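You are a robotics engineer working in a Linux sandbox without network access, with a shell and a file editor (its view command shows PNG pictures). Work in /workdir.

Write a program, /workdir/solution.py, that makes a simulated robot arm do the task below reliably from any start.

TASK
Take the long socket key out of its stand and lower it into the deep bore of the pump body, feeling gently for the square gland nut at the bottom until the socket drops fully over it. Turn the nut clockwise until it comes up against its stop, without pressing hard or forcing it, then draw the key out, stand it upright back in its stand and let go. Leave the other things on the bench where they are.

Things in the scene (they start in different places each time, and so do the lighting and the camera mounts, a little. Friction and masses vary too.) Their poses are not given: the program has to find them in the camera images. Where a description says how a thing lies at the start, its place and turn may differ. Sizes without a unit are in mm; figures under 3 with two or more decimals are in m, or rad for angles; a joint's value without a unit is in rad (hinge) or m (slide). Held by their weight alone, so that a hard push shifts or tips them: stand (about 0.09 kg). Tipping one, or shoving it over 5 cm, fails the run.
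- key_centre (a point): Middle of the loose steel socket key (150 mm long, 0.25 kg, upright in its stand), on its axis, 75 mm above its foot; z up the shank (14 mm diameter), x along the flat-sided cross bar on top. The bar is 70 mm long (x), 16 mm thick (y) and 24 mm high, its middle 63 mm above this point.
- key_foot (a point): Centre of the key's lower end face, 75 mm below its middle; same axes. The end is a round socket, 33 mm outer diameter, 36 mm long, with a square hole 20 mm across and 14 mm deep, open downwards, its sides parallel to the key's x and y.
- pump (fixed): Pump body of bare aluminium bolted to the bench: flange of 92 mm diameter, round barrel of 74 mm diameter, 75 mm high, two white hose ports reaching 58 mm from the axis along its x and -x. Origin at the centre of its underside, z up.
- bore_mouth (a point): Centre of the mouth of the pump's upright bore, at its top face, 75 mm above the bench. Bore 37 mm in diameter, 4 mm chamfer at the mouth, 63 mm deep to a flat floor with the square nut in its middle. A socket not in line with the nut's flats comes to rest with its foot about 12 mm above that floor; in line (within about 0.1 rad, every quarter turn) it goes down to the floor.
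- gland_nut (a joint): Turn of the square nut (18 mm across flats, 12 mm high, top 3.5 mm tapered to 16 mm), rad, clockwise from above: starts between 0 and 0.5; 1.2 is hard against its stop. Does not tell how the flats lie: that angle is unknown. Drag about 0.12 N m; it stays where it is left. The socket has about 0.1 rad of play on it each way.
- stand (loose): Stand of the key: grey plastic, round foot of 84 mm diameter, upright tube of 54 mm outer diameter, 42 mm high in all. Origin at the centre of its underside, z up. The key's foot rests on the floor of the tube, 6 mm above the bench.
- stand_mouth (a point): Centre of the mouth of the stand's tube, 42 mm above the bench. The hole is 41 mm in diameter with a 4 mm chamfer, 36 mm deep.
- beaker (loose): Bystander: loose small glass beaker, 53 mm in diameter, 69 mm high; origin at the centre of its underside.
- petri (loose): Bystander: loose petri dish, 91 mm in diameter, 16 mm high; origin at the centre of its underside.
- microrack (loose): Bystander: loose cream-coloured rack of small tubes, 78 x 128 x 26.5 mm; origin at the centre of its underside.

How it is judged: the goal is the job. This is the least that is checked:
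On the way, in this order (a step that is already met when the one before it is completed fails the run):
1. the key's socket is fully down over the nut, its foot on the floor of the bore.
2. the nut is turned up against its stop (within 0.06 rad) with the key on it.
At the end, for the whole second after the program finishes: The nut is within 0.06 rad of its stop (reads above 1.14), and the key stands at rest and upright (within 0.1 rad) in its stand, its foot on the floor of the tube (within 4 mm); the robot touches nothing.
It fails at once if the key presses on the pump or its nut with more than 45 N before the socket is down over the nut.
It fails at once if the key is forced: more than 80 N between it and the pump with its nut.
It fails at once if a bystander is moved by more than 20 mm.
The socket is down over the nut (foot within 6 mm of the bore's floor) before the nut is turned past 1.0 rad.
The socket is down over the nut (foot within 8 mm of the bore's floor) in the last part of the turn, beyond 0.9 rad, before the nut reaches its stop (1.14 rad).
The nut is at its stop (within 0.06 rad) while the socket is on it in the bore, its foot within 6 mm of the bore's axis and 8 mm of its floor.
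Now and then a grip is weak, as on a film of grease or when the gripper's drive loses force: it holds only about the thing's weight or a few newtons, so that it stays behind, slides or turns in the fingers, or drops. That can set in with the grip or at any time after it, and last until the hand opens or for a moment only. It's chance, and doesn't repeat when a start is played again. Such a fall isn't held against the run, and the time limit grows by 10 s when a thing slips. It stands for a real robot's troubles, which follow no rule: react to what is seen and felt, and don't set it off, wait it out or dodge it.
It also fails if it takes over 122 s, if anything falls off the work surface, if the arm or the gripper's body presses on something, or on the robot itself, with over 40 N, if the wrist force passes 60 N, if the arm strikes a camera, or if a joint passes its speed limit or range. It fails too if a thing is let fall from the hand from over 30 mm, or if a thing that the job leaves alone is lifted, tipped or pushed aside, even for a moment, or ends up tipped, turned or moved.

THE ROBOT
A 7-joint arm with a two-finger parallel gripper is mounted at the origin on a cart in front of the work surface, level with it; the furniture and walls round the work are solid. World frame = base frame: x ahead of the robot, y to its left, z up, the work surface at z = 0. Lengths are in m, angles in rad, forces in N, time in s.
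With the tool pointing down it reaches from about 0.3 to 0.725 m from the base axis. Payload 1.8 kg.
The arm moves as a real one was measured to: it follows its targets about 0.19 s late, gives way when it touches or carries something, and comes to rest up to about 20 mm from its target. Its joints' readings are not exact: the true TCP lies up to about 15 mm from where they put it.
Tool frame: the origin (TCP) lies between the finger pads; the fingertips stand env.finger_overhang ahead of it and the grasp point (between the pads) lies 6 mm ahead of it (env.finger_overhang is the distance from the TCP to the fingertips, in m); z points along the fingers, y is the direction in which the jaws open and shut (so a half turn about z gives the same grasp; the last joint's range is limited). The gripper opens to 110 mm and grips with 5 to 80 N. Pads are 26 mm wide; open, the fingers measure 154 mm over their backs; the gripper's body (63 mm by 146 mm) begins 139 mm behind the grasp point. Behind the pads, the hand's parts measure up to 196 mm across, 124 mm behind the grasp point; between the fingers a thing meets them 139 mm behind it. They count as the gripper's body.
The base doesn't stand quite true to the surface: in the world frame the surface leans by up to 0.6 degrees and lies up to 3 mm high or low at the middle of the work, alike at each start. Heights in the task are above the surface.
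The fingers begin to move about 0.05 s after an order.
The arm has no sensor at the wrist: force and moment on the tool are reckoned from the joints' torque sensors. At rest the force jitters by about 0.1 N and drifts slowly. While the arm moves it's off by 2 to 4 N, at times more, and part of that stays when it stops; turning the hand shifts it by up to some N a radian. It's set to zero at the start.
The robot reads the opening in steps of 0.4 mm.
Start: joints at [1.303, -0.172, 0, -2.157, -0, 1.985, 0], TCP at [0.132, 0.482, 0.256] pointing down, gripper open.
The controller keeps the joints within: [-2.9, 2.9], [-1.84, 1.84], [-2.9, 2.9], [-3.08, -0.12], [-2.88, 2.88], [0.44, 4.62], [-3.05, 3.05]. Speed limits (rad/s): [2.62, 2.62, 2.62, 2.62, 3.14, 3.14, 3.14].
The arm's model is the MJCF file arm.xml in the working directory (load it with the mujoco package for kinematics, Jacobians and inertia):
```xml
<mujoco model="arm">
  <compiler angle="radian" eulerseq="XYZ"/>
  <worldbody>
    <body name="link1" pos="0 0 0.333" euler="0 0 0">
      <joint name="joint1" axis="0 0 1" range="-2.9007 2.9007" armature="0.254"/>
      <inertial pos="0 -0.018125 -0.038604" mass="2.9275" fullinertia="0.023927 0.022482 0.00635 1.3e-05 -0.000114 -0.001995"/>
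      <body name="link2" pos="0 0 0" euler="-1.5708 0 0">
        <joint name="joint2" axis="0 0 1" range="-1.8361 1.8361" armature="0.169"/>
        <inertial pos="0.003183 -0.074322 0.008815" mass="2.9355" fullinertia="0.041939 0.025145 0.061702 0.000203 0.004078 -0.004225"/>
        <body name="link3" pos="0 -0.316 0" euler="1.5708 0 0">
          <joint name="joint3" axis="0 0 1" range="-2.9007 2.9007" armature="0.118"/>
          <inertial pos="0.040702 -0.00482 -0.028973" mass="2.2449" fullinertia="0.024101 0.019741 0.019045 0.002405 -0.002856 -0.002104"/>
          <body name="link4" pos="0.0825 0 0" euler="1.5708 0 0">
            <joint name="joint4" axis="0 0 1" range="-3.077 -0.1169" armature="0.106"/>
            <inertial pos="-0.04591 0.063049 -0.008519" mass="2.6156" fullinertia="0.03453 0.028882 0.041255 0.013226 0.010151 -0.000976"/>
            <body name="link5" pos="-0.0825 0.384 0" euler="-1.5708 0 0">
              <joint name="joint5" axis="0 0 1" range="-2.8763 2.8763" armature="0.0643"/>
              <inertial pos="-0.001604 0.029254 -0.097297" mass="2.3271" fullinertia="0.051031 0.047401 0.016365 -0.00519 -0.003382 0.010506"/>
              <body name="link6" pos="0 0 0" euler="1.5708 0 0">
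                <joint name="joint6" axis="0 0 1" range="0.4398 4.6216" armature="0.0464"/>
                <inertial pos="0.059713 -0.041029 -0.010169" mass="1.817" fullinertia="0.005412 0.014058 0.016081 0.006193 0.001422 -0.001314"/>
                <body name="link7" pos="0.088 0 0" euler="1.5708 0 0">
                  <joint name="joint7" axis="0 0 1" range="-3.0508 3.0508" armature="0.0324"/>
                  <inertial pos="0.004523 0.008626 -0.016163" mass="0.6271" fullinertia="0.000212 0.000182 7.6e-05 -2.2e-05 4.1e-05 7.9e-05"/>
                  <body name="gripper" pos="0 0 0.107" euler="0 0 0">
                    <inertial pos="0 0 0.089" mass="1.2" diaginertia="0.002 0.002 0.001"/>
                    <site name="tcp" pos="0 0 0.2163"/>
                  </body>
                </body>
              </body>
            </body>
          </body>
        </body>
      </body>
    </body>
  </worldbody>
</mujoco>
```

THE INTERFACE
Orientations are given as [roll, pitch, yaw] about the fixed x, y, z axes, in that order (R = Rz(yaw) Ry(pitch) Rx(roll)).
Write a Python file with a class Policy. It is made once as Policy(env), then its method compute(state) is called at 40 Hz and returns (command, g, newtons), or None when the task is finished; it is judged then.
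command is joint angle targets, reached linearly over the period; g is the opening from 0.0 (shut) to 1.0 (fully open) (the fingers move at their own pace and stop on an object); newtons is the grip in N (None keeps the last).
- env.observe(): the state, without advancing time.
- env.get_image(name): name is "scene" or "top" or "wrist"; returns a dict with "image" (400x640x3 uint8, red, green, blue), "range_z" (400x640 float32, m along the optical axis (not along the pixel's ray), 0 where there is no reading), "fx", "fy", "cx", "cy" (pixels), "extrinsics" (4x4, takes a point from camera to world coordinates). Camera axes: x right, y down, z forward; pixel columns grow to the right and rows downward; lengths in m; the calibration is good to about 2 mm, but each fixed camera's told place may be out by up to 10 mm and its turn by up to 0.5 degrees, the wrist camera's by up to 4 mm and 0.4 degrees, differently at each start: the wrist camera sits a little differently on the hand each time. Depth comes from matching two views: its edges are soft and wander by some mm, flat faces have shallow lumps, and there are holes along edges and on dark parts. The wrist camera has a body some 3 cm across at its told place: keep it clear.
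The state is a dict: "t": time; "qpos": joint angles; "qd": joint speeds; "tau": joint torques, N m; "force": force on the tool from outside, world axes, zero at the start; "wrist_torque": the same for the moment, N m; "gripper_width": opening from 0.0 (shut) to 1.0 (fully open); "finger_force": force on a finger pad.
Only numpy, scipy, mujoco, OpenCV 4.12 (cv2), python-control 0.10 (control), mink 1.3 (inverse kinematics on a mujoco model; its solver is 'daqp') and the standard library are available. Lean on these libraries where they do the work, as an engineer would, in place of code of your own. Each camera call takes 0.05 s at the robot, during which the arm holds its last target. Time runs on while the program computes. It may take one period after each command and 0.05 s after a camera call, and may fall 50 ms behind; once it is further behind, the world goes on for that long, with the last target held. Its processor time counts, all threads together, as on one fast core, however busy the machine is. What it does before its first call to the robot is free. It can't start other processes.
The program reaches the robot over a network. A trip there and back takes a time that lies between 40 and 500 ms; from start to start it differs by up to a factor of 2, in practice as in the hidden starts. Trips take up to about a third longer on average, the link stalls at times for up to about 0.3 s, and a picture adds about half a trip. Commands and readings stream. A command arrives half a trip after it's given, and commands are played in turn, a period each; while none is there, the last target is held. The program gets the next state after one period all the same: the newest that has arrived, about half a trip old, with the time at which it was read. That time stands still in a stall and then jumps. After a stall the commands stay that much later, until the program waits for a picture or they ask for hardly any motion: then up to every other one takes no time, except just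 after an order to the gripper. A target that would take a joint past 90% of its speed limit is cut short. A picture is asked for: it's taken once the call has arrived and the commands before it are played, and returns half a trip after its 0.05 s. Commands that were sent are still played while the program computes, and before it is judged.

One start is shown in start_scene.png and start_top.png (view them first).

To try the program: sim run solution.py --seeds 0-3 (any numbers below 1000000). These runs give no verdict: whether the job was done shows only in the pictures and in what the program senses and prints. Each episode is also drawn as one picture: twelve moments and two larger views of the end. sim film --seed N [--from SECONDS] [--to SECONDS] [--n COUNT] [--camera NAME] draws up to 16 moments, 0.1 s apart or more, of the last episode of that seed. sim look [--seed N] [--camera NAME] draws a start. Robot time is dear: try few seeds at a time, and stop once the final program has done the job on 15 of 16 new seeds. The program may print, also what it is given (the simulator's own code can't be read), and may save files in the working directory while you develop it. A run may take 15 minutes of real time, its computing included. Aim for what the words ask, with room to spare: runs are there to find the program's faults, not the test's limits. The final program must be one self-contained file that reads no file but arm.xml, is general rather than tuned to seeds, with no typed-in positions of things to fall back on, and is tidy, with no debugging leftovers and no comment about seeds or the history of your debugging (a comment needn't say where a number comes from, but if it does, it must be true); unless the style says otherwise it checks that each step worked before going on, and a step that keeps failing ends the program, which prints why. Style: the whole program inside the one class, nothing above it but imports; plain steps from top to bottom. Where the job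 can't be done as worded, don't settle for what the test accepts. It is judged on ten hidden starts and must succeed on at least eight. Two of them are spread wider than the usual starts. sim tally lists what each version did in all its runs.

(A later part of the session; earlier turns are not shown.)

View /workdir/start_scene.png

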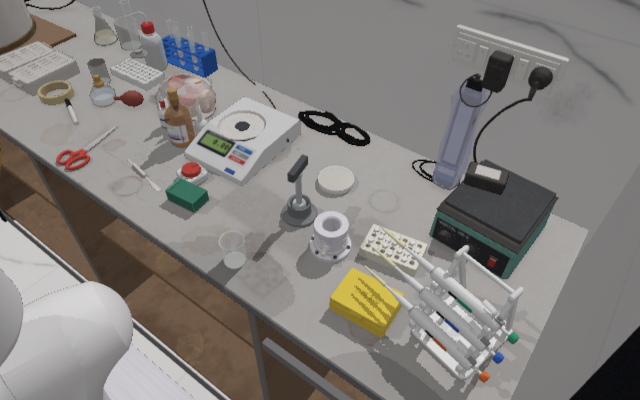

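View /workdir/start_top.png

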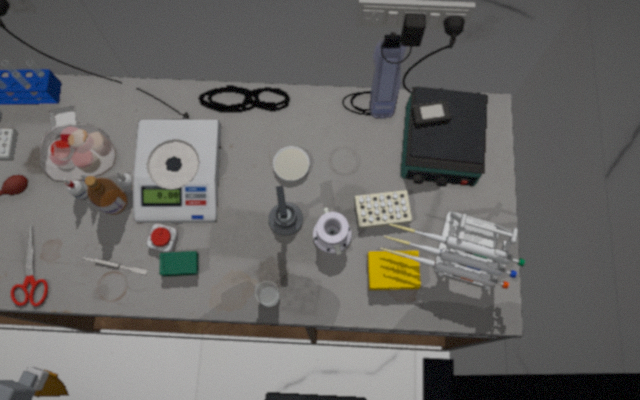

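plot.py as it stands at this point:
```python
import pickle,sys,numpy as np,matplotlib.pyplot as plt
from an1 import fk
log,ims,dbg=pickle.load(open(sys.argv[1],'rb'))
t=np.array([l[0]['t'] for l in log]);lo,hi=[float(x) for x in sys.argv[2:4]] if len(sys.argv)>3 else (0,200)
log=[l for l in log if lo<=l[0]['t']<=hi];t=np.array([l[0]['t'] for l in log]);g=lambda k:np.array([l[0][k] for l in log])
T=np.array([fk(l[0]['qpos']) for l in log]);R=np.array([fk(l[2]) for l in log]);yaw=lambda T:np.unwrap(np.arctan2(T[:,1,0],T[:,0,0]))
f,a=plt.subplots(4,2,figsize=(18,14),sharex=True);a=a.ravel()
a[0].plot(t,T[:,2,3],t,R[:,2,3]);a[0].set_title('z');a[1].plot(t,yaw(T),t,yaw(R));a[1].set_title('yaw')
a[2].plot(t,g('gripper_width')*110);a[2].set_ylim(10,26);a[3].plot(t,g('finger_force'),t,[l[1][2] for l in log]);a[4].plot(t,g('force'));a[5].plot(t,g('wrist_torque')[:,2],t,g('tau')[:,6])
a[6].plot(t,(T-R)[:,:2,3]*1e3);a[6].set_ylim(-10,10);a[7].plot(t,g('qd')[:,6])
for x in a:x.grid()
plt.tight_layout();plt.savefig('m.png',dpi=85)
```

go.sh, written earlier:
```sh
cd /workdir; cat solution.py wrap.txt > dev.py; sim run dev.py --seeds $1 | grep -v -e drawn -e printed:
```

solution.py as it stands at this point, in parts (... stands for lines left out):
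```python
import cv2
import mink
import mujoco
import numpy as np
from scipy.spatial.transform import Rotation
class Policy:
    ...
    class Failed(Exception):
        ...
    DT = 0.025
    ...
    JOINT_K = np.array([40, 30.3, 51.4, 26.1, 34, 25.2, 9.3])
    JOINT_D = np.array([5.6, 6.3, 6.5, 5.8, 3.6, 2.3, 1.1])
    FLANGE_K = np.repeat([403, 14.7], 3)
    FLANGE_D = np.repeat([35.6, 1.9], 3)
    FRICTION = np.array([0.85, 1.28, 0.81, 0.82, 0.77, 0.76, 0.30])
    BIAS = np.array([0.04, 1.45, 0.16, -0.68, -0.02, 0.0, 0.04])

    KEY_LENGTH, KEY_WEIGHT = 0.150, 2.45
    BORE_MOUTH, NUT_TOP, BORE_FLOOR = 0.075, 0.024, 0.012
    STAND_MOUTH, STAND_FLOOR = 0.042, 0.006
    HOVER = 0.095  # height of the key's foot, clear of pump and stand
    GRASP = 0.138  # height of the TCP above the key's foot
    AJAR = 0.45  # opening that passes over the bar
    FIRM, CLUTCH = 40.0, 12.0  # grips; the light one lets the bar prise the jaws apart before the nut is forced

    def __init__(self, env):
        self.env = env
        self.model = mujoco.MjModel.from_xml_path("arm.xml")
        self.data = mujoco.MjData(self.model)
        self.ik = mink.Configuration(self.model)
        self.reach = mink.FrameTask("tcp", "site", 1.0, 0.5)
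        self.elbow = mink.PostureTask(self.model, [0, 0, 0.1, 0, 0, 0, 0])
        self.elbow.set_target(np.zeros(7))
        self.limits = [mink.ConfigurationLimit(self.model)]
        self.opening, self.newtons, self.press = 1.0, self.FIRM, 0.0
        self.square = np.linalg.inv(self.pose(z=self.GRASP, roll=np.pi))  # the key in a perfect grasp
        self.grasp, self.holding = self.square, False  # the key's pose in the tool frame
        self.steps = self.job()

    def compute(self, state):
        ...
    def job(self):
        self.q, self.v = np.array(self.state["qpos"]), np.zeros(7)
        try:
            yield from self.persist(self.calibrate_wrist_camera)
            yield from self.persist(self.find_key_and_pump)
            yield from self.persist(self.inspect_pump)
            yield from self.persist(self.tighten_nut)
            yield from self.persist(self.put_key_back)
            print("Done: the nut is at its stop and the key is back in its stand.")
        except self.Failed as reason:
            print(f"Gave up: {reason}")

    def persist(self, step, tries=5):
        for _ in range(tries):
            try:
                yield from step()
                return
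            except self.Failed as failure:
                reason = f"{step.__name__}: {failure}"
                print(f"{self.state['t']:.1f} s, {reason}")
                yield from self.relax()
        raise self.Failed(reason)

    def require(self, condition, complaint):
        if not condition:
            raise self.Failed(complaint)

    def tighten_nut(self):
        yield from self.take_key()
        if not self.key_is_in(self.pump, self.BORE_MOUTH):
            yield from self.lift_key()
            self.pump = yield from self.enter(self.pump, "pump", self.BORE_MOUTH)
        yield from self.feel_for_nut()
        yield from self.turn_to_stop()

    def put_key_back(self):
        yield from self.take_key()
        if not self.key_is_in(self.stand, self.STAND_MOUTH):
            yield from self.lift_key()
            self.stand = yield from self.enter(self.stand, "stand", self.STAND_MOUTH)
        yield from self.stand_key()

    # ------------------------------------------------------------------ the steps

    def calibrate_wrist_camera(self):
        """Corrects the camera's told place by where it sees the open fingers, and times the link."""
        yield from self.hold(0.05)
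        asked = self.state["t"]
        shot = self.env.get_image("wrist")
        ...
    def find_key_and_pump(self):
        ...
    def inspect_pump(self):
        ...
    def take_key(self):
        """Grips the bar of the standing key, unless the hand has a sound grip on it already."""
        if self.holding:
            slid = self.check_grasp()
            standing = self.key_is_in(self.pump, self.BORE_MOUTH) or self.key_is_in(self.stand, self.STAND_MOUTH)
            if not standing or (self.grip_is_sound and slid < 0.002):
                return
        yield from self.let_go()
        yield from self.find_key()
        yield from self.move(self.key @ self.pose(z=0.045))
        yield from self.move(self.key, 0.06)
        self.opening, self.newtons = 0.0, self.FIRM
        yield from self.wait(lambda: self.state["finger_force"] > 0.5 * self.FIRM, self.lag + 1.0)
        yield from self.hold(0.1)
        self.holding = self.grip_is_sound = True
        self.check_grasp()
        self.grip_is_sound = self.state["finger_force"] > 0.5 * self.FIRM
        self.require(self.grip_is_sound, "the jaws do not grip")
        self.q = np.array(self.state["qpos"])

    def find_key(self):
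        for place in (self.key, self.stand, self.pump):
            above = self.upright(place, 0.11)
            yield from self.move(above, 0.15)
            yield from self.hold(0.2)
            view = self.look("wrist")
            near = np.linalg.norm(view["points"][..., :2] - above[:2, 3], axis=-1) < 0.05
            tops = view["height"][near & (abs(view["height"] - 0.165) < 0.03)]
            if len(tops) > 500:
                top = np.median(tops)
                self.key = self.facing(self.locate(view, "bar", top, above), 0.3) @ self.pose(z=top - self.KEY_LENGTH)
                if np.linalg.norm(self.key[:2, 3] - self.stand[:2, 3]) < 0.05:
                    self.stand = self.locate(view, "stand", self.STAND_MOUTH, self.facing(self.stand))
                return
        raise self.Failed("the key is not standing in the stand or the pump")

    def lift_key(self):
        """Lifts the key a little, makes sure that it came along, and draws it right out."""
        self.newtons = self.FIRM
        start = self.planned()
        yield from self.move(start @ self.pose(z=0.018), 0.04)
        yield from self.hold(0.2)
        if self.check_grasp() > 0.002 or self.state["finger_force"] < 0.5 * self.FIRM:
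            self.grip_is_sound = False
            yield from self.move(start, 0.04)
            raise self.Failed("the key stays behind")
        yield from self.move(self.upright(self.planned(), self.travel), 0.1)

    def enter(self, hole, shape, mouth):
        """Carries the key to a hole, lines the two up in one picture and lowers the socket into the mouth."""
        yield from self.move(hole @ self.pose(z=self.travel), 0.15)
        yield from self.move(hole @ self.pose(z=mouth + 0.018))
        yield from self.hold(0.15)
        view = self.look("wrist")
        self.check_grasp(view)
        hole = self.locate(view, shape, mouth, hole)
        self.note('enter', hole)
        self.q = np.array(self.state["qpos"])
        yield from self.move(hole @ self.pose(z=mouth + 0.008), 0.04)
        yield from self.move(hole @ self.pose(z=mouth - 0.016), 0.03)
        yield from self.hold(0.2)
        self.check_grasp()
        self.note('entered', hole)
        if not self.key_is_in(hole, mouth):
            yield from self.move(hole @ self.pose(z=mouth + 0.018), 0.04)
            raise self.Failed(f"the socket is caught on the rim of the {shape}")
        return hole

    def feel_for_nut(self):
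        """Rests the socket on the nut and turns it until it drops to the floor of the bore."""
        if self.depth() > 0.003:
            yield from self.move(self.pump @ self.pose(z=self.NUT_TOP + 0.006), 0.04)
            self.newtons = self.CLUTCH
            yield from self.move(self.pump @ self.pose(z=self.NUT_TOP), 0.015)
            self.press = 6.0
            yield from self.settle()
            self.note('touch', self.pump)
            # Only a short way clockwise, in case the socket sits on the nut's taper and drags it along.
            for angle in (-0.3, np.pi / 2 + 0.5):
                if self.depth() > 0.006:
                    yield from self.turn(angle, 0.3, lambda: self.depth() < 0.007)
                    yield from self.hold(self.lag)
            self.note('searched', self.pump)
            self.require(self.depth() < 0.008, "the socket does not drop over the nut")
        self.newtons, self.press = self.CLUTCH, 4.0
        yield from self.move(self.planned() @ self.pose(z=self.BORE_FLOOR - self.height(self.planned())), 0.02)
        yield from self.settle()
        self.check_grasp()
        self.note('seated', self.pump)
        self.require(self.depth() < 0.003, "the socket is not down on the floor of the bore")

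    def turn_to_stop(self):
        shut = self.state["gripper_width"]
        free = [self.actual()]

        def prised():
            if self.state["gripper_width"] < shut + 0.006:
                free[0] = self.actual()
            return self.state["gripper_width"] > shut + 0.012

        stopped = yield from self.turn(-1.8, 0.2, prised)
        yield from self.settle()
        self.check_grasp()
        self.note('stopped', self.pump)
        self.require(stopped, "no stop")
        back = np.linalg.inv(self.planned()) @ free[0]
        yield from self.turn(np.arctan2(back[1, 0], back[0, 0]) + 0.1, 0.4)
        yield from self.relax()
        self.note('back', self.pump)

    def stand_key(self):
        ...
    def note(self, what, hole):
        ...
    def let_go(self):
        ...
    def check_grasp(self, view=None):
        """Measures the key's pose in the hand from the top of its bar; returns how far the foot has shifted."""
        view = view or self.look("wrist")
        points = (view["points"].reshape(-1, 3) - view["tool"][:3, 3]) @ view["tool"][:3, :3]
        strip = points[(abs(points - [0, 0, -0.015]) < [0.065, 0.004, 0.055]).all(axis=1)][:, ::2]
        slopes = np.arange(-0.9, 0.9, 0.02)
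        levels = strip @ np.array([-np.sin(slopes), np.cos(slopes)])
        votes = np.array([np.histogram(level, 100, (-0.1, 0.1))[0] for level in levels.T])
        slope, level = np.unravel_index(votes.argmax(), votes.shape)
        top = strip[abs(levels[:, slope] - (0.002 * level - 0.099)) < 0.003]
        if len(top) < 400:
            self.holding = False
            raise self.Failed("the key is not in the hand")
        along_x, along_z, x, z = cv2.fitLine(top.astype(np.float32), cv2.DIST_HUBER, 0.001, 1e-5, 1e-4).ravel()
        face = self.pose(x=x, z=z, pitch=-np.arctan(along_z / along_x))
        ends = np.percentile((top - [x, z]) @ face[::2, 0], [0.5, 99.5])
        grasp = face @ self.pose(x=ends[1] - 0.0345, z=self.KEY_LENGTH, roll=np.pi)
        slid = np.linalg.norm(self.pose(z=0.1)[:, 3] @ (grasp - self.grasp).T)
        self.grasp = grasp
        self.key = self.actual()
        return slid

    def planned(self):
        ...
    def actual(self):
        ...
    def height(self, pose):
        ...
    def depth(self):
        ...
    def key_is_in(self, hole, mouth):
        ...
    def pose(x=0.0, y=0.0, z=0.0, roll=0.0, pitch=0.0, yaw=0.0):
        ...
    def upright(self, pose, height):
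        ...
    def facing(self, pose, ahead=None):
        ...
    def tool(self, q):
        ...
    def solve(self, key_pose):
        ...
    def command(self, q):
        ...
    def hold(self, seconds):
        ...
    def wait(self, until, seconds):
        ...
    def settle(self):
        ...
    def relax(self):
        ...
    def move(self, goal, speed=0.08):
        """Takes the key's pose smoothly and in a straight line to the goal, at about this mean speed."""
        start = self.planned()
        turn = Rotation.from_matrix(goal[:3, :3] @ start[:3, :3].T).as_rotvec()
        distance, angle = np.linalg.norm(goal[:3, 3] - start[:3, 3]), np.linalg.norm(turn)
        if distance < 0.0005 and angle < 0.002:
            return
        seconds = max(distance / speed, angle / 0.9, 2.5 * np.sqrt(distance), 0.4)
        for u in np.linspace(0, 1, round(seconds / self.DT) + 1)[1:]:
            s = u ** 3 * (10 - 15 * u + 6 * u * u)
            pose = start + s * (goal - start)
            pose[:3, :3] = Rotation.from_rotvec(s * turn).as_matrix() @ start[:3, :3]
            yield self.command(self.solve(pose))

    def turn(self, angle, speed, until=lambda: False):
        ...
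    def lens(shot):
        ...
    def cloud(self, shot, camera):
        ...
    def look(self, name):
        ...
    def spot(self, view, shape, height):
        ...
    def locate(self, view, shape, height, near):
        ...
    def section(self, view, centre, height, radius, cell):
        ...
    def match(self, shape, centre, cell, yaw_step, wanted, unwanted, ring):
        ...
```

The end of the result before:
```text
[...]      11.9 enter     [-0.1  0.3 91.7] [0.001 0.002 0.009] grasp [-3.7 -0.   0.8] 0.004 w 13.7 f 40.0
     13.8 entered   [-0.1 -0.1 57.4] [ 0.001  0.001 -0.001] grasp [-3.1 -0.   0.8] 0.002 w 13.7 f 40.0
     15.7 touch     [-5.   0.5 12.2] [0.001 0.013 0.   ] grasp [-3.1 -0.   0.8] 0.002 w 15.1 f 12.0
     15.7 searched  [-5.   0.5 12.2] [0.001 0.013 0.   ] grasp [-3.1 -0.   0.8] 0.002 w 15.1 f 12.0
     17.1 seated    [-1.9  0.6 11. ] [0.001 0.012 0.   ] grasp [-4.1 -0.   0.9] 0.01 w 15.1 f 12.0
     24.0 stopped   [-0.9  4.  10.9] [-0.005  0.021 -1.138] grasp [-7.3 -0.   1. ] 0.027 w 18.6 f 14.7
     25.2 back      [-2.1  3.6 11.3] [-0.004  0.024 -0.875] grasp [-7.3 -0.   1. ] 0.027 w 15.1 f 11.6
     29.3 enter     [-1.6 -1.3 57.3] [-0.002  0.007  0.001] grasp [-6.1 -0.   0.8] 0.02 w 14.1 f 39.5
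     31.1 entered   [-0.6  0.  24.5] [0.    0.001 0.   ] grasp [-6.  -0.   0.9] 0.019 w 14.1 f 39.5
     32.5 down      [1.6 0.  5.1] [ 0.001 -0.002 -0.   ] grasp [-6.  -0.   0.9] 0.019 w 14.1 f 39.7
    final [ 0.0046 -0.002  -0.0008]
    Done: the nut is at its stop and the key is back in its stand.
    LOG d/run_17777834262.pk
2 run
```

```bash
cd /workdir; python plot.py d/run_17779410024.pk 12 30
```

View /workdir/m.png

```bash
cd /workdir; ls -t pics | head -3; sim tally
```

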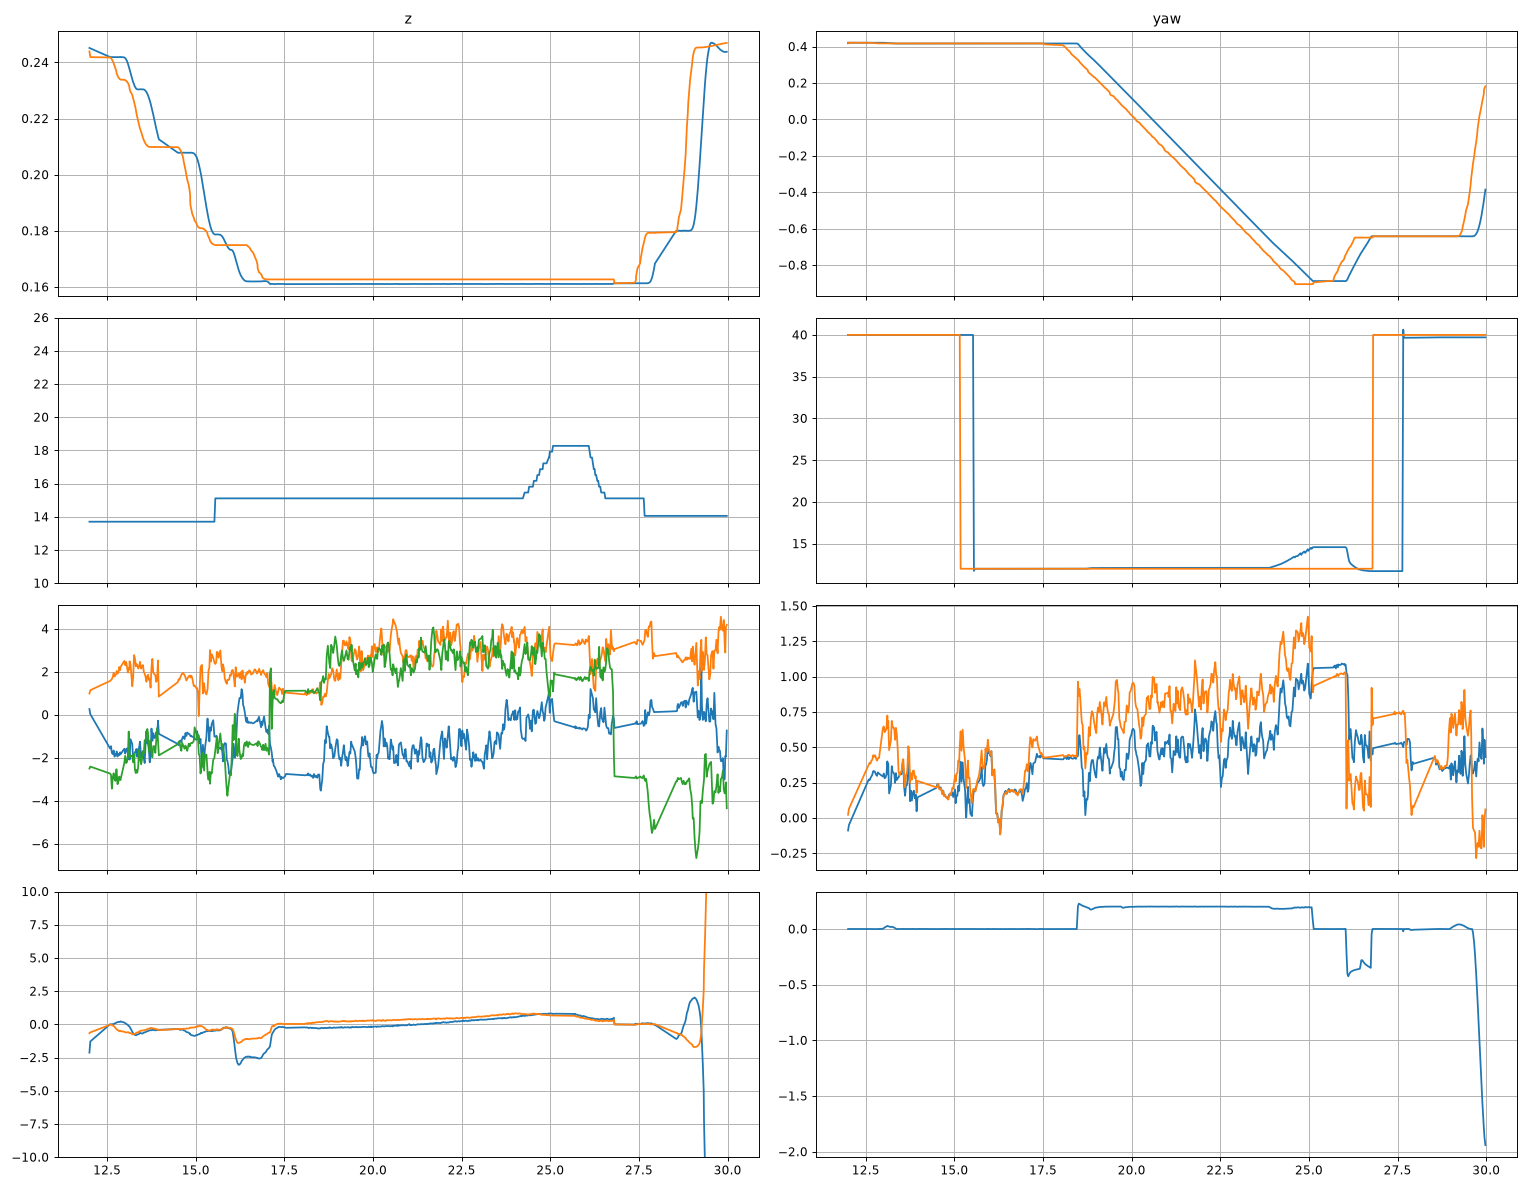

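```text
film_19_13.png
film_19_12.png
film_17_12.png
version 1, probe.py: 2 runs, on seeds 1-2; peak wrist force 1 N, highest fall 0 mm, largest shift of a thing to be left alone 0 mm
version 2, ident.py: 1 runs, on seeds 3; peak wrist force 5 N, highest fall 0 mm, largest shift of a thing to be left alone 0 mm
version 3, snap.py: 12 runs, on seeds 10-21; peak wrist force 0 N, highest fall 0 mm, largest shift of a thing to be left alone 0 mm
version 4, dev.py: 2 runs, on seeds 11-12; peak wrist force 5 N, highest fall 0 mm, largest shift of a thing to be left alone 0 mm
version 5, dev.py: 2 runs, on seeds 12-13; peak wrist force 6 N, highest fall 0 mm, largest shift of a thing to be left alone 0 mm
The program as it stands hasn't run.
```

```bash
cd /workdir; python - <<'E'
s=open('solution.py').read()
def rep(a,b):
    global s
    assert s.count(a)==1,a
    s=s.replace(a,b)
def between(a,b,new):
    global s
    i=s.index(a);j=s.index(b,i);s=s[:i]+new+s[j:]
rep('''            yield from self.persist(self.tighten_nut)
            yield from self.persist(self.put_key_back)
''','''            yield from self.persist(self.use_key, tries=7)
''')
rep('def persist(self, step, tries=5)','def persist(self, step, tries=3)')
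rep("40.0, 12.0","40.0, 10.0")
rep("        self.steps = self.job()","        self.nut_is_tight = False\n        self.steps = self.job()")
between('    def tighten_nut','    # ------------------------------------------------------------------ the steps','''    def use_key(self):
        """After a mishap this starts over, and goes on from wherever the key has ended up."""
        yield from self.take_key()
        if not self.nut_is_tight and not self.key_is_in(self.pump, self.BORE_MOUTH):
            yield from self.lift_key()
            self.pump = yield from self.enter(self.pump, "pump", self.BORE_MOUTH)
        if self.key_is_in(self.pump, self.BORE_MOUTH):
            yield from self.feel_for_nut()
            yield from self.turn_to_stop()
        if not self.key_is_in(self.stand, self.STAND_MOUTH):
            yield from self.lift_key()
            self.stand = yield from self.enter(self.stand, "stand", self.STAND_MOUTH)
        yield from self.stand_key()

''')
rep('''        yield from self.move(start @ self.pose(z=0.018), 0.04)
        yield from self.hold(0.2)
        if self.check_grasp() > 0.002 or self.state["finger_force"] < 0.5 * self.FIRM:
            self.grip_is_sound = False
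            yield from self.move(start, 0.04)
            raise self.Failed("the key stays behind")
''','''        if self.height(start) < self.NUT_TOP + 0.006:
            yield from self.move(start @ self.pose(z=0.018), 0.04)
            yield from self.hold(0.2)
            self.check_grasp()
            self.note('lift', self.stand)
            if not self.grip_is_sound:
                yield from self.move(self.upright(self.planned(), self.height(start)), 0.04)
                raise self.Failed("the key stays behind")
''')
rep('''            slid = self.check_grasp()
''','''            self.check_grasp()
''')
rep("if not standing or (self.grip_is_sound and slid < 0.002):","if self.grip_is_sound or not standing:")
rep('''        self.holding = self.grip_is_sound = True
        self.check_grasp()
        self.grip_is_sound = self.state["finger_force"] > 0.5 * self.FIRM
''','''        self.holding = True
        self.check_grasp()
        self.note('grip', self.stand)
        self.grip_is_sound = self.state["finger_force"] > 0.7 * self.FIRM
''')
rep('''        grasp = face @ self.pose(x=ends[1] - 0.0345, z=self.KEY_LENGTH, roll=np.pi)
        slid = np.linalg.norm(self.pose(z=0.1)[:, 3] @ (grasp - self.grasp).T)
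        self.grasp = grasp
        self.key = self.actual()
        return slid
''','''        middle = ends.mean() if np.ptp(ends) > 0.064 else ends[1] - 0.034
        grasp = face @ self.pose(x=middle, z=self.KEY_LENGTH, roll=np.pi)
        slid = np.linalg.norm((grasp - self.grasp) @ [0, 0, self.GRASP, 1])
        if slid > 0.002 or self.state["finger_force"] < 0.7 * self.newtons:
            self.grip_is_sound = False
        self.grasp = grasp
        self.key = self.actual()
''')
rep("; returns how far the foot has shifted.",", and notes if the grip has given.")
rep('''        self.check_grasp()
        self.note('entered', hole)
''','''        view = self.look("wrist")
        self.check_grasp(view)
        self.note('entered', hole)
        hole = self.locate(view, shape, mouth, hole)
        self.note('entered', hole)
''')
rep('''        self.require(stopped, "no stop")
        back = np.linalg.inv(self.planned()) @ free[0]
        yield from self.turn(np.arctan2(back[1, 0], back[0, 0]) + 0.1, 0.4)
        yield from self.relax()
        self.note('back', self.pump)
''','''        self.nut_is_tight = stopped and prised() and self.grip_is_sound and self.depth() < 0.003
        back = np.linalg.inv(self.planned()) @ free[0]
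        yield from self.turn(np.arctan2(back[1, 0], back[0, 0]) + 0.1, 0.4)
        self.require(self.nut_is_tight, "the turn did not end against the stop with a sound grip")
        yield from self.relax()
        self.note('back', self.pump)
''')
rep("angle / 0.9","angle / 0.7")
rep('''        self.require(self.depth() < 0.003, "the socket is not down on the floor of the bore")
''','''        self.require(self.depth() < 0.003, "the socket is not down on the floor of the bore")
        self.require(self.grip_is_sound, "the key has shifted in the hand")
''')
open('solution.py','w').write(s)
E
sh go.sh 14-21
```

```text
seed 14: ran (44.03 s, 0.47 s of it while the program computed)
  peaks (forces smoothed over 0.04 s; joint_speed as a share of its limit): {'wrist_N': 7.02, 'joint_speed': 0.38}
      8.1 grip      [-1.4 -0.2  5.6] [0.001 0.003 0.139] grasp [-1.4 -0.   0.9] 0.002 w 13.7 f 40.0
      9.2 lift      [-0.8 -0.6 23.3] [0.001 0.004 0.138] grasp [-1.1 -0.   0.9] 0.002 w 13.7 f 40.0
     12.0 enter     [-0.   0.3 91.1] [-0.     0.003  0.   ] grasp [-1.3 -0.   1. ] 0.003 w 13.7 f 40.0
     13.8 entered   [-0.6  0.1 57.1] [ 0.     0.002 -0.   ] grasp [-1.2 -0.   1. ] 0.003 w 13.7 f 40.0
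     13.8 entered   [-0.6 -0.9 57.2] [ 0.     0.002 -0.   ] grasp [-1.2 -0.   1. ] 0.003 w 13.7 f 40.0
     15.4 touch     [ 0.1 -0.1 23.1] [ 0.001  0.    -0.   ] grasp [-1.2 -0.   1. ] 0.003 w 15.1 f 10.0
     21.8 searched  [-3.4 -0.8 12.2] [0.009 0.006 1.085] grasp [-1.2 -0.   1. ] 0.003 w 15.1 f 10.0
     23.2 seated    [ 0.9  0.  11.8] [ 1.000e-03 -4.000e-03  1.087e+00] grasp [-0.1 -0.   1.1] -0.003 w 15.1 f 10.0
     31.8 stopped   [ 0.2  0.6 11.6] [ 0.001  0.003 -0.42 ] grasp [-1.1 -0.   1.1] 0.002 w 17.9 f 11.8
     32.9 back      [ 0.3  1.5 11.8] [ 0.004  0.003 -0.191] grasp [-1.1 -0.   1.1] 0.002 w 15.1 f 9.8
     34.0 lift      [-144.7   59.6   33. ] [ 0.007  0.005 -0.078] grasp [-1.1 -0.   1.1] 0.004 w 13.7 f 39.8
     36.8 enter     [ 0.8 -1.2 56.5] [0.001 0.001 0.001] grasp [-0.5 -0.   1. ] 0.001 w 13.7 f 39.8
     38.6 entered   [-1.   0.2 24.1] [0.    0.002 0.   ] grasp [-0.9 -0.   1. ] 0.001 w 13.7 f 39.8
     38.6 entered   [-1.   0.2 24. ] [-0.     0.001  0.   ] grasp [-0.9 -0.   1. ] 0.001 w 13.7 f 39.8
     40.0 down      [ 1.2 -0.2  5.8] [-0.    -0.003 -0.   ] grasp [-0.9 -0.   1. ] 0.001 w 13.7 f 39.8
    final [ 0.0002 -0.0003 -0.0003]
    Done: the nut is at its stop and the key is back in its stand.
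    LOG d/run_17972554792.pk
seed 15: ran (50.78 s, 0.8 s of it while the program computed)
  peaks (forces smoothed over 0.04 s; joint_speed as a share of its limit): {'wrist_N': 5.47, 'joint_speed': 0.44}
      8.9 grip      [-0.4  0.8  5.2] [-0.     0.007 -0.266] grasp [-0.6 -0.   1.1] 0.006 w 13.7 f 40.0
     10.1 lift      [-0.5  0.5 22.5] [-0.001  0.008 -0.266] grasp [-0.9 -0.   1.1] 0.005 w 13.7 f 40.0
     12.8 enter     [-0.5 -1.6 90.6] [0.001 0.001 0.001] grasp [-0.3 -0.   1.1] 0.004 w 13.7 f 40.0
     14.8 entered   [-0.4  0.1 57.1] [ 0.     0.003 -0.   ] grasp [-0.1 -0.   1.1] 0.004 w 13.7 f 40.0
     14.8 entered   [ 0.6  0.2 57.2] [-0.     0.003 -0.   ] grasp [-0.1 -0.   1.1] 0.004 w 13.7 f 40.0
     16.4 touch     [-0.1  0.1 22.9] [ 0.001  0.001 -0.001] grasp [-0.1 -0.   1.1] 0.004 w 15.1 f 10.0
     19.7 searched  [-3.1  0.2 18.6] [0.001 0.008 0.15 ] grasp [-0.1 -0.   1.1] 0.004 w 15.1 f 10.0
     21.3 seated    [ 0.2 -0.2 22.7] [-0.    -0.003  0.152] grasp [-1.2 -0.   7.2] 0.004 w 15.1 f 10.0
    21.3 s, use_key: the socket is not down on the floor of the bore
     27.6 grip      [-122.8  -29.5   11.9] [0.001 0.013 0.628] grasp [ 0.4 -0.   0.7] 0.01 w 13.4 f 40.0
     28.7 seated    [ 5.4 -5.  11.7] [0.001 0.01  0.681] grasp [ 0.5 -0.   0.7] 0.009 w 15.1 f 10.0
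     38.0 stopped   [ 1.5  1.3 11.6] [-0.008  0.048 -0.953] grasp [-6.3 -0.   0.6] 0.057 w 17.6 f 13.0
     39.2 back      [-1.2  1.2 11.9] [ 0.001  0.052 -0.696] grasp [-6.3 -0.   0.6] 0.057 w 15.1 f 9.8
     40.3 lift      [-127.7  -25.3   30.7] [-0.003  0.034 -0.75 ] grasp [-3.8 -0.   0.5] 0.037 w 13.4 f 39.8
     43.2 enter     [-1.9 -0.3 56.3] [0.003 0.007 0.002] grasp [-4.5 -0.   0.5] 0.041 w 13.4 f 39.8
     45.1 entered   [-0.7 -0.  23.9] [0.    0.002 0.   ] grasp [-4.1 -0.   0.5] 0.04 w 13.4 f 39.8
     45.1 entered   [-0.6 -1.  23.9] [-0.     0.003  0.   ] grasp [-4.1 -0.   0.5] 0.04 w 13.4 f 39.8
     46.5 down      [ 1.8 -1.3  5.8] [-0.    -0.002 -0.   ] grasp [-4.1 -0.   0.5] 0.04 w 13.4 f 39.8
    final [ 0.0007 -0.0004 -0.0006]
    Done: the nut is at its stop and the key is back in its stand.
    LOG d/run_18003816956.pk
seed 16: ran (37.83 s, 0.47 s of it while the program computed)
  peaks (forces smoothed over 0.04 s; joint_speed as a share of its limit): {'wrist_N': 4.3, 'joint_speed': 0.36}
      9.3 grip      [-1.5  0.6  4.7] [-0.     0.004 -0.131] grasp [-1.2 -0.   0.7] 0.004 w 13.7 f 40.0
     10.5 lift      [-0.9  0.3 25.4] [-0.     0.002 -0.132] grasp [-1.  -0.   0.6] 0.004 w 13.7 f 40.0
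     13.5 enter     [ 0.7 -1.1 92.2] [-0.     0.001  0.001] grasp [-0.9 -0.   0.7] 0.003 w 13.7 f 40.0
     15.5 entered   [-0.2 -0.2 58.4] [0.    0.002 0.   ] grasp [-1.1 -0.   0.6] 0.006 w 13.7 f 40.0
     15.5 entered   [-0.2 -1.2 58.6] [0.    0.002 0.   ] grasp [-1.1 -0.   0.6] 0.006 w 13.7 f 40.0
     17.4 touch     [-1.6  0.1 16.9] [ 0.001  0.005 -0.   ] grasp [-1.1 -0.   0.6] 0.006 w 15.1 f 10.1
     17.4 searched  [-1.6  0.1 16.9] [ 0.001  0.005 -0.   ] grasp [-1.1 -0.   0.6] 0.006 w 15.1 f 10.1
     19.0 seated    [-0.8  0.3 11.2] [0.001 0.003 0.   ] grasp [-1.7 -0.   0.7] 0.008 w 15.1 f 10.1
     24.7 stopped   [-0.9  1.3 11.1] [ 0.001  0.012 -0.883] grasp [-2.7 -0.   0.7] 0.018 w 18.3 f 12.1
     25.9 back      [-1.1  1.1 11.3] [ 0.001  0.012 -0.633] grasp [-2.7 -0.   0.7] 0.018 w 15.1 f 9.7
     27.2 lift      [ 82.4 137.2  31.5] [ 0.005  0.006 -0.411] grasp [-2.1 -0.   0.7] 0.013 w 14.1 f 39.6
     30.1 enter     [ 1.1 -1.2 58.2] [-0.    -0.001  0.001] grasp [-1.8 -0.   0.7] 0.011 w 14.1 f 39.6
     32.1 entered   [-0.1  0.  25.6] [ 0.001  0.003 -0.   ] grasp [-2.1 -0.   0.7] 0.013 w 14.1 f 39.6
     32.1 entered   [-1.1 -1.  25.7] [-0.     0.003 -0.   ] grasp [-2.1 -0.   0.7] 0.013 w 14.1 f 39.6
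     33.6 down      [ 0.8 -1.   5.3] [ 0.001 -0.003 -0.001] grasp [-2.1 -0.   0.7] 0.013 w 14.1 f 39.7
    final [ 0.0018 -0.0011 -0.0009]
    Done: the nut is at its stop and the key is back in its stand.
    LOG d/run_17966114137.pk
seed 17: ran (41.73 s, 0.49 s of it while the program computed)
  peaks (forces smoothed over 0.04 s; joint_speed as a share of its limit): {'wrist_N': 4.46, 'joint_speed': 0.41}
      8.9 grip      [-0.7  0.3  5.4] [-0.002 -0.    -0.611] grasp [-1.1 -0.   0.9] -0.001 w 13.7 f 40.0
     10.1 lift      [-0.6 -0.3 24.3] [-0.003  0.    -0.612] grasp [-1.  -0.   0.9] -0.001 w 13.7 f 40.0
     12.8 enter     [-0.5 -1.1 92.4] [-0.001  0.003  0.004] grasp [-1.4 -0.   1. ] 0.001 w 13.7 f 40.0
     14.7 entered   [-0.3  0.1 58.2] [0. 0. 0.] grasp [-1.8 -0.   1. ] 0.001 w 13.7 f 40.0
     14.7 entered   [-0.3 -1.9 58.2] [-0.  0.  0.] grasp [-1.8 -0.   1. ] 0.001 w 13.7 f 40.0
     16.3 touch     [ 0.3  0.4 23.2] [ 0.001  0.    -0.   ] grasp [-1.8 -0.   1. ] 0.001 w 15.1 f 10.0
     20.9 searched  [-3.  -0.1 12.9] [0.006 0.008 0.509] grasp [-1.8 -0.   1. ] 0.001 w 15.1 f 10.0
     22.5 seated    [-0.1 -0.4 11.9] [0.002 0.008 0.525] grasp [-2.3 -0.   1.1] 0.007 w 15.1 f 10.0
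     29.0 stopped   [-0.3  0.1 11.8] [-0.004  0.012 -0.557] grasp [-2.9 -0.   1.2] 0.013 w 17.9 f 11.8
     30.2 back      [-0.2  0.  12. ] [-0.003  0.012 -0.318] grasp [-2.9 -0.   1.2] 0.013 w 15.1 f 9.7
     31.4 lift      [ -88.8 -102.5   30.4] [-0.007  0.006 -0.507] grasp [-2.2 -0.   1. ] 0.007 w 14.1 f 39.7
     34.1 enter     [-1.  -1.5 57.9] [0.001 0.004 0.001] grasp [-2. -0.  1.] 0.007 w 14.1 f 39.7
     36.0 entered   [-0.4 -0.1 25.1] [ 0.  0. -0.] grasp [-2.3 -0.   1. ] 0.007 w 14.1 f 39.7
     36.0 entered   [-0.4 -0.1 25.1] [-0.  0. -0.] grasp [-2.3 -0.   1. ] 0.007 w 14.1 f 39.7
     37.4 down      [ 1.5 -0.1  5.9] [ 0.001 -0.003 -0.001] grasp [-2.3 -0.   1. ] 0.007 w 13.7 f 39.8
    final [ 0.0025 -0.0001 -0.0003]
    Done: the nut is at its stop and the key is back in its stand.
    LOG d/run_17967551204.pk
seed 18: ran (39.13 s, 0.54 s of it while the program computed)
  peaks (forces smoothed over 0.04 s; joint_speed as a share of its limit): {'wrist_N': 5.16, 'joint_speed': 0.36}
     10.0 grip      [0.1 0.2 4.9] [ 0.001 -0.     0.46 ] grasp [-1.4 -0.   0.5] -0.001 w 13.7 f 40.0
     11.0 lift      [ 0.   0.7 25.7] [ 0.    -0.003  0.46 ] grasp [-1.2 -0.   0.5] -0.001 w 13.7 f 40.0
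     14.8 enter     [-0.1 -0.8 91.6] [ 0.002 -0.001 -0.   ] grasp [-1.2 -0.   0.4] -0.004 w 13.7 f 40.0
     16.6 entered   [-0.5 -0.1 57.6] [0.    0.003 0.   ] grasp [-1.4 -0.   0.4] -0.002 w 13.7 f 40.0
     16.6 entered   [-0.5 -0.  57.7] [-0.     0.003  0.   ] grasp [-1.4 -0.   0.4] -0.002 w 13.7 f 40.0
     18.4 touch     [-1.5  0.2 11.7] [0.001 0.006 0.   ] grasp [-1.4 -0.   0.4] -0.002 w 15.1 f 10.0
     18.4 searched  [-1.5  0.2 11.7] [0.001 0.006 0.   ] grasp [-1.4 -0.   0.4] -0.002 w 15.1 f 10.0
     19.9 seated    [-1.2  0.1 11.5] [0.001 0.012 0.   ] grasp [-2.8 -0.   0.5] 0.007 w 15.1 f 10.0
     25.9 stopped   [-0.3  1.4 11.4] [-0.005  0.012 -0.993] grasp [-3.4 -0.   0.5] 0.012 w 17.9 f 11.7
     27.0 back      [-0.7  0.9 11.7] [-0.005  0.013 -0.767] grasp [-3.4 -0.   0.5] 0.012 w 15.1 f 9.8
     28.1 lift      [213.2 216.7  29.6] [-0.001  0.011 -0.452] grasp [-3.6 -0.   0.4] 0.012 w 13.7 f 39.8
     31.8 enter     [ 0.6 -1.1 57.7] [-0.     0.001  0.   ] grasp [-3.2 -0.   0.5] 0.01 w 13.7 f 39.8
     33.7 entered   [-0.6  0.3 24.9] [ 0.001  0.003 -0.   ] grasp [-3.5 -0.   0.6] 0.011 w 13.7 f 39.8
     33.7 entered   [-0.6 -0.7 25. ] [-0.     0.002 -0.   ] grasp [-3.5 -0.   0.6] 0.011 w 13.7 f 39.8
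     35.1 down      [ 1.5 -0.8  5.5] [ 0.001 -0.003 -0.001] grasp [-3.5 -0.   0.6] 0.011 w 13.7 f 39.9
    final [ 0.0026 -0.0009 -0.0006]
    Done: the nut is at its stop and the key is back in its stand.
    LOG d/run_18038657165.pk
seed 19: ran (40.94 s, 0.59 s of it while the program computed)
  peaks (forces smoothed over 0.04 s; joint_speed as a share of its limit): {'wrist_N': 4.05, 'joint_speed': 0.53}
      8.8 grip      [-1.5  0.1  5.1] [-0.001  0.002 -0.299] grasp [-1.4 -0.   0.8] 0.001 w 13.7 f 40.0
     10.1 lift      [-1.1 -0.3 25.9] [-0.001  0.002 -0.299] grasp [-1.7 -0.   0.8] 0.002 w 13.7 f 40.0
     13.0 enter     [-0.2  0.8 93. ] [0.001 0.002 0.002] grasp [-2.2 -0.   0.9] 0.004 w 13.7 f 40.0
     15.1 entered   [ 1.  -0.2 59. ] [ 0.001 -0.002 -0.   ] grasp [-1.7 -0.   0.8] 0.003 w 13.7 f 40.0
     15.1 entered   [ 2.  -1.2 59.2] [-0.    -0.002 -0.   ] grasp [-1.7 -0.   0.8] 0.003 w 13.7 f 40.0
     17.1 touch     [-3.5  0.1 13.4] [ 0.001  0.01  -0.   ] grasp [-1.7 -0.   0.8] 0.003 w 15.1 f 10.0
     17.1 searched  [-3.5  0.1 13.4] [ 0.001  0.01  -0.   ] grasp [-1.7 -0.   0.8] 0.003 w 15.1 f 10.0
     19.0 seated    [-0.4  0.2 11.5] [ 0.001  0.003 -0.   ] grasp [-2.1 -0.   1.7] 0.004 w 15.1 f 10.0
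     27.1 stopped   [ 1.4  0.5 11.4] [ 0.002  0.003 -1.368] grasp [-1.3 -0.   1.7] 0.004 w 18.3 f 14.0
     28.6 back      [ 1.3  0.3 11.7] [ 0.002  0.002 -1.083] grasp [-1.3 -0.   1.7] 0.004 w 15.1 f 9.8
     29.8 lift      [-75.  104.   34.9] [ 0.008  0.002 -0.876] grasp [-1.5 -0.   1.6] 0.002 w 13.4 f 39.8
     33.0 enter     [ 0.6 -2.4 58.9] [-0.001  0.004  0.001] grasp [-2.2 -0.   1.6] 0.005 w 13.4 f 39.8
     35.0 entered   [ 0.8 -0.  26.1] [ 0.001 -0.002 -0.   ] grasp [-1.9 -0.   1.6] 0.003 w 13.4 f 39.8
     35.0 entered   [ 0.8 -0.  26.2] [-0.    -0.002 -0.   ] grasp [-1.9 -0.   1.6] 0.003 w 13.4 f 39.8
     36.6 down      [ 2.4 -0.2  5.7] [ 0.    -0.004 -0.001] grasp [-1.9 -0.   1.6] 0.003 w 13.4 f 39.8
    final [ 0.0034 -0.0012 -0.0006]
    Done: the nut is at its stop and the key is back in its stand.
    LOG d/run_18058615096.pk
seed 20: ran (42.95 s, 0.58 s of it while the program computed)
  peaks (forces smoothed over 0.04 s; joint_speed as a share of its limit): {'wrist_N': 5.31, 'joint_speed': 0.38}
      8.6 grip      [-0.8  0.1  6.4] [-0.     0.004 -0.034] grasp [-0.3 -0.   1.2] 0.003 w 13.4 f 37.8
      9.7 lift      [-0.9 -0.2 26.6] [-0.     0.    -0.035] grasp [-0.2 -0.   1.2] 0.0 w 13.4 f 37.8
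     12.2 enter     [ 0.4 -1.  90.8] [0.    0.004 0.   ] grasp [-0.2 -0.   1.1] 0.002 w 13.4 f 37.8
     14.0 entered   [-0.2  0.3 57.6] [0.001 0.001 0.   ] grasp [-0.2 -0.   1.1] 0.002 w 13.4 f 37.8
     14.0 entered   [-0.2 -0.7 57.5] [0.    0.001 0.   ] grasp [-0.2 -0.   1.1] 0.002 w 13.4 f 37.8
     15.6 touch     [ 0.9  0.2 24.1] [ 0.001 -0.001 -0.   ] grasp [-0.2 -0.   1.1] 0.002 w 15.1 f 10.0
     20.8 searched  [-2.   0.2 12.8] [0.005 0.006 0.706] grasp [-0.2 -0.   1.1] 0.002 w 15.1 f 10.0
     22.2 seated    [-0.3 -1.  12.4] [0.001 0.008 0.705] grasp [-1.  -0.   0.9] 0.008 w 15.1 f 10.0
     30.8 stopped   [-1.1  0.1 12.4] [-0.007  0.008 -0.806] grasp [-2.6 -0.   1. ] 0.016 w 17.9 f 13.7
     32.0 back      [-1.   0.1 12.6] [-0.006  0.011 -0.535] grasp [-2.6 -0.   1. ] 0.016 w 15.1 f 9.8
     33.1 lift      [124.1 -11.4  30.2] [-0.008  0.005 -0.554] grasp [-1.6 -0.   0.9] 0.01 w 13.4 f 39.8
     35.8 enter     [-0.9 -1.3 57.2] [-0.     0.002  0.002] grasp [-1.8 -0.   0.9] 0.009 w 13.4 f 39.8
     37.6 entered   [-0.1  0.1 25. ] [ 0.001  0.003 -0.   ] grasp [-1.6 -0.   1. ] 0.01 w 13.4 f 39.8
     37.6 entered   [-0.1 -0.9 25. ] [-0.     0.003 -0.   ] grasp [-1.6 -0.   1. ] 0.01 w 13.4 f 39.8
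     39.0 down      [ 2.6 -1.   6.5] [ 0.001 -0.004 -0.001] grasp [-1.6 -0.   1. ] 0.01 w 13.4 f 39.8
    final [0.0015 0.0008 0.0002]
    Done: the nut is at its stop and the key is back in its stand.
    LOG d/run_18073699553.pk
seed 21: ran (42.87 s, 0.43 s of it while the program computed)
  peaks (forces smoothed over 0.04 s; joint_speed as a share of its limit): {'wrist_N': 5.07, 'joint_speed': 0.38}
      9.9 grip      [-0.6 -1.1  4.6] [-0.     0.006 -0.022] grasp [-1.  -0.   0.6] 0.005 w 13.7 f 40.0
     11.2 lift      [-1.2 -1.4 23.8] [-0.     0.009 -0.023] grasp [-1.7 -0.   0.7] 0.008 w 13.7 f 40.0
     14.3 enter     [ 1.7 -0.9 91.8] [ 0.    -0.001 -0.001] grasp [-0.8 -0.   0.6] 0.005 w 13.7 f 40.0
     16.2 entered   [-1.   0.3 57.6] [ 0.001  0.003 -0.   ] grasp [-1.5 -0.   0.7] 0.006 w 13.7 f 40.0
     16.2 entered   [-1.  -0.7 57.7] [ 0.     0.003 -0.   ] grasp [-1.5 -0.   0.7] 0.006 w 13.7 f 40.0
     17.9 touch     [-0.2  0.6 22.5] [0.001 0.001 0.   ] grasp [-1.5 -0.   0.7] 0.006 w 15.1 f 10.0
     21.4 searched  [-3.1  0.1 11.7] [0.001 0.011 0.198] grasp [-1.5 -0.   0.7] 0.006 w 15.1 f 10.0
     23.1 seated    [-0.6 -0.2 11. ] [-0.     0.01   0.198] grasp [-2.2 -0.   0.7] 0.013 w 15.1 f 10.0
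     29.7 stopped   [-0.8  1.4 11. ] [-0.004  0.014 -0.889] grasp [-4.2 -0.   0.8] 0.025 w 18.3 f 11.8
     30.9 back      [-1.4  1.3 11.2] [-0.003  0.018 -0.649] grasp [-4.2 -0.   0.8] 0.025 w 15.1 f 9.7
     32.1 lift      [ -14.2 -192.4   26.7] [-0.014  0.011 -0.984] grasp [-3.2 -0.   0.7] 0.018 w 14.1 f 39.6
     35.3 enter     [-0.7 -1.5 57.4] [0.    0.003 0.   ] grasp [-3.1 -0.   0.7] 0.018 w 14.1 f 39.6
     37.3 entered   [-0.6 -0.1 24.7] [ 0.001  0.002 -0.   ] grasp [-3.3 -0.   0.7] 0.018 w 14.1 f 39.6
     37.3 entered   [ 0.4 -1.1 24.8] [-0.     0.002 -0.   ] grasp [-3.3 -0.   0.7] 0.018 w 14.1 f 39.6
     38.8 down      [ 2.5 -1.2  5.3] [ 0.001 -0.003 -0.001] grasp [-3.3 -0.   0.7] 0.018 w 14.1 f 39.7
    final [ 0.0035 -0.0012 -0.0011]
    Done: the nut is at its stop and the key is back in its stand.
    LOG d/run_18107776455.pk
8 run
```

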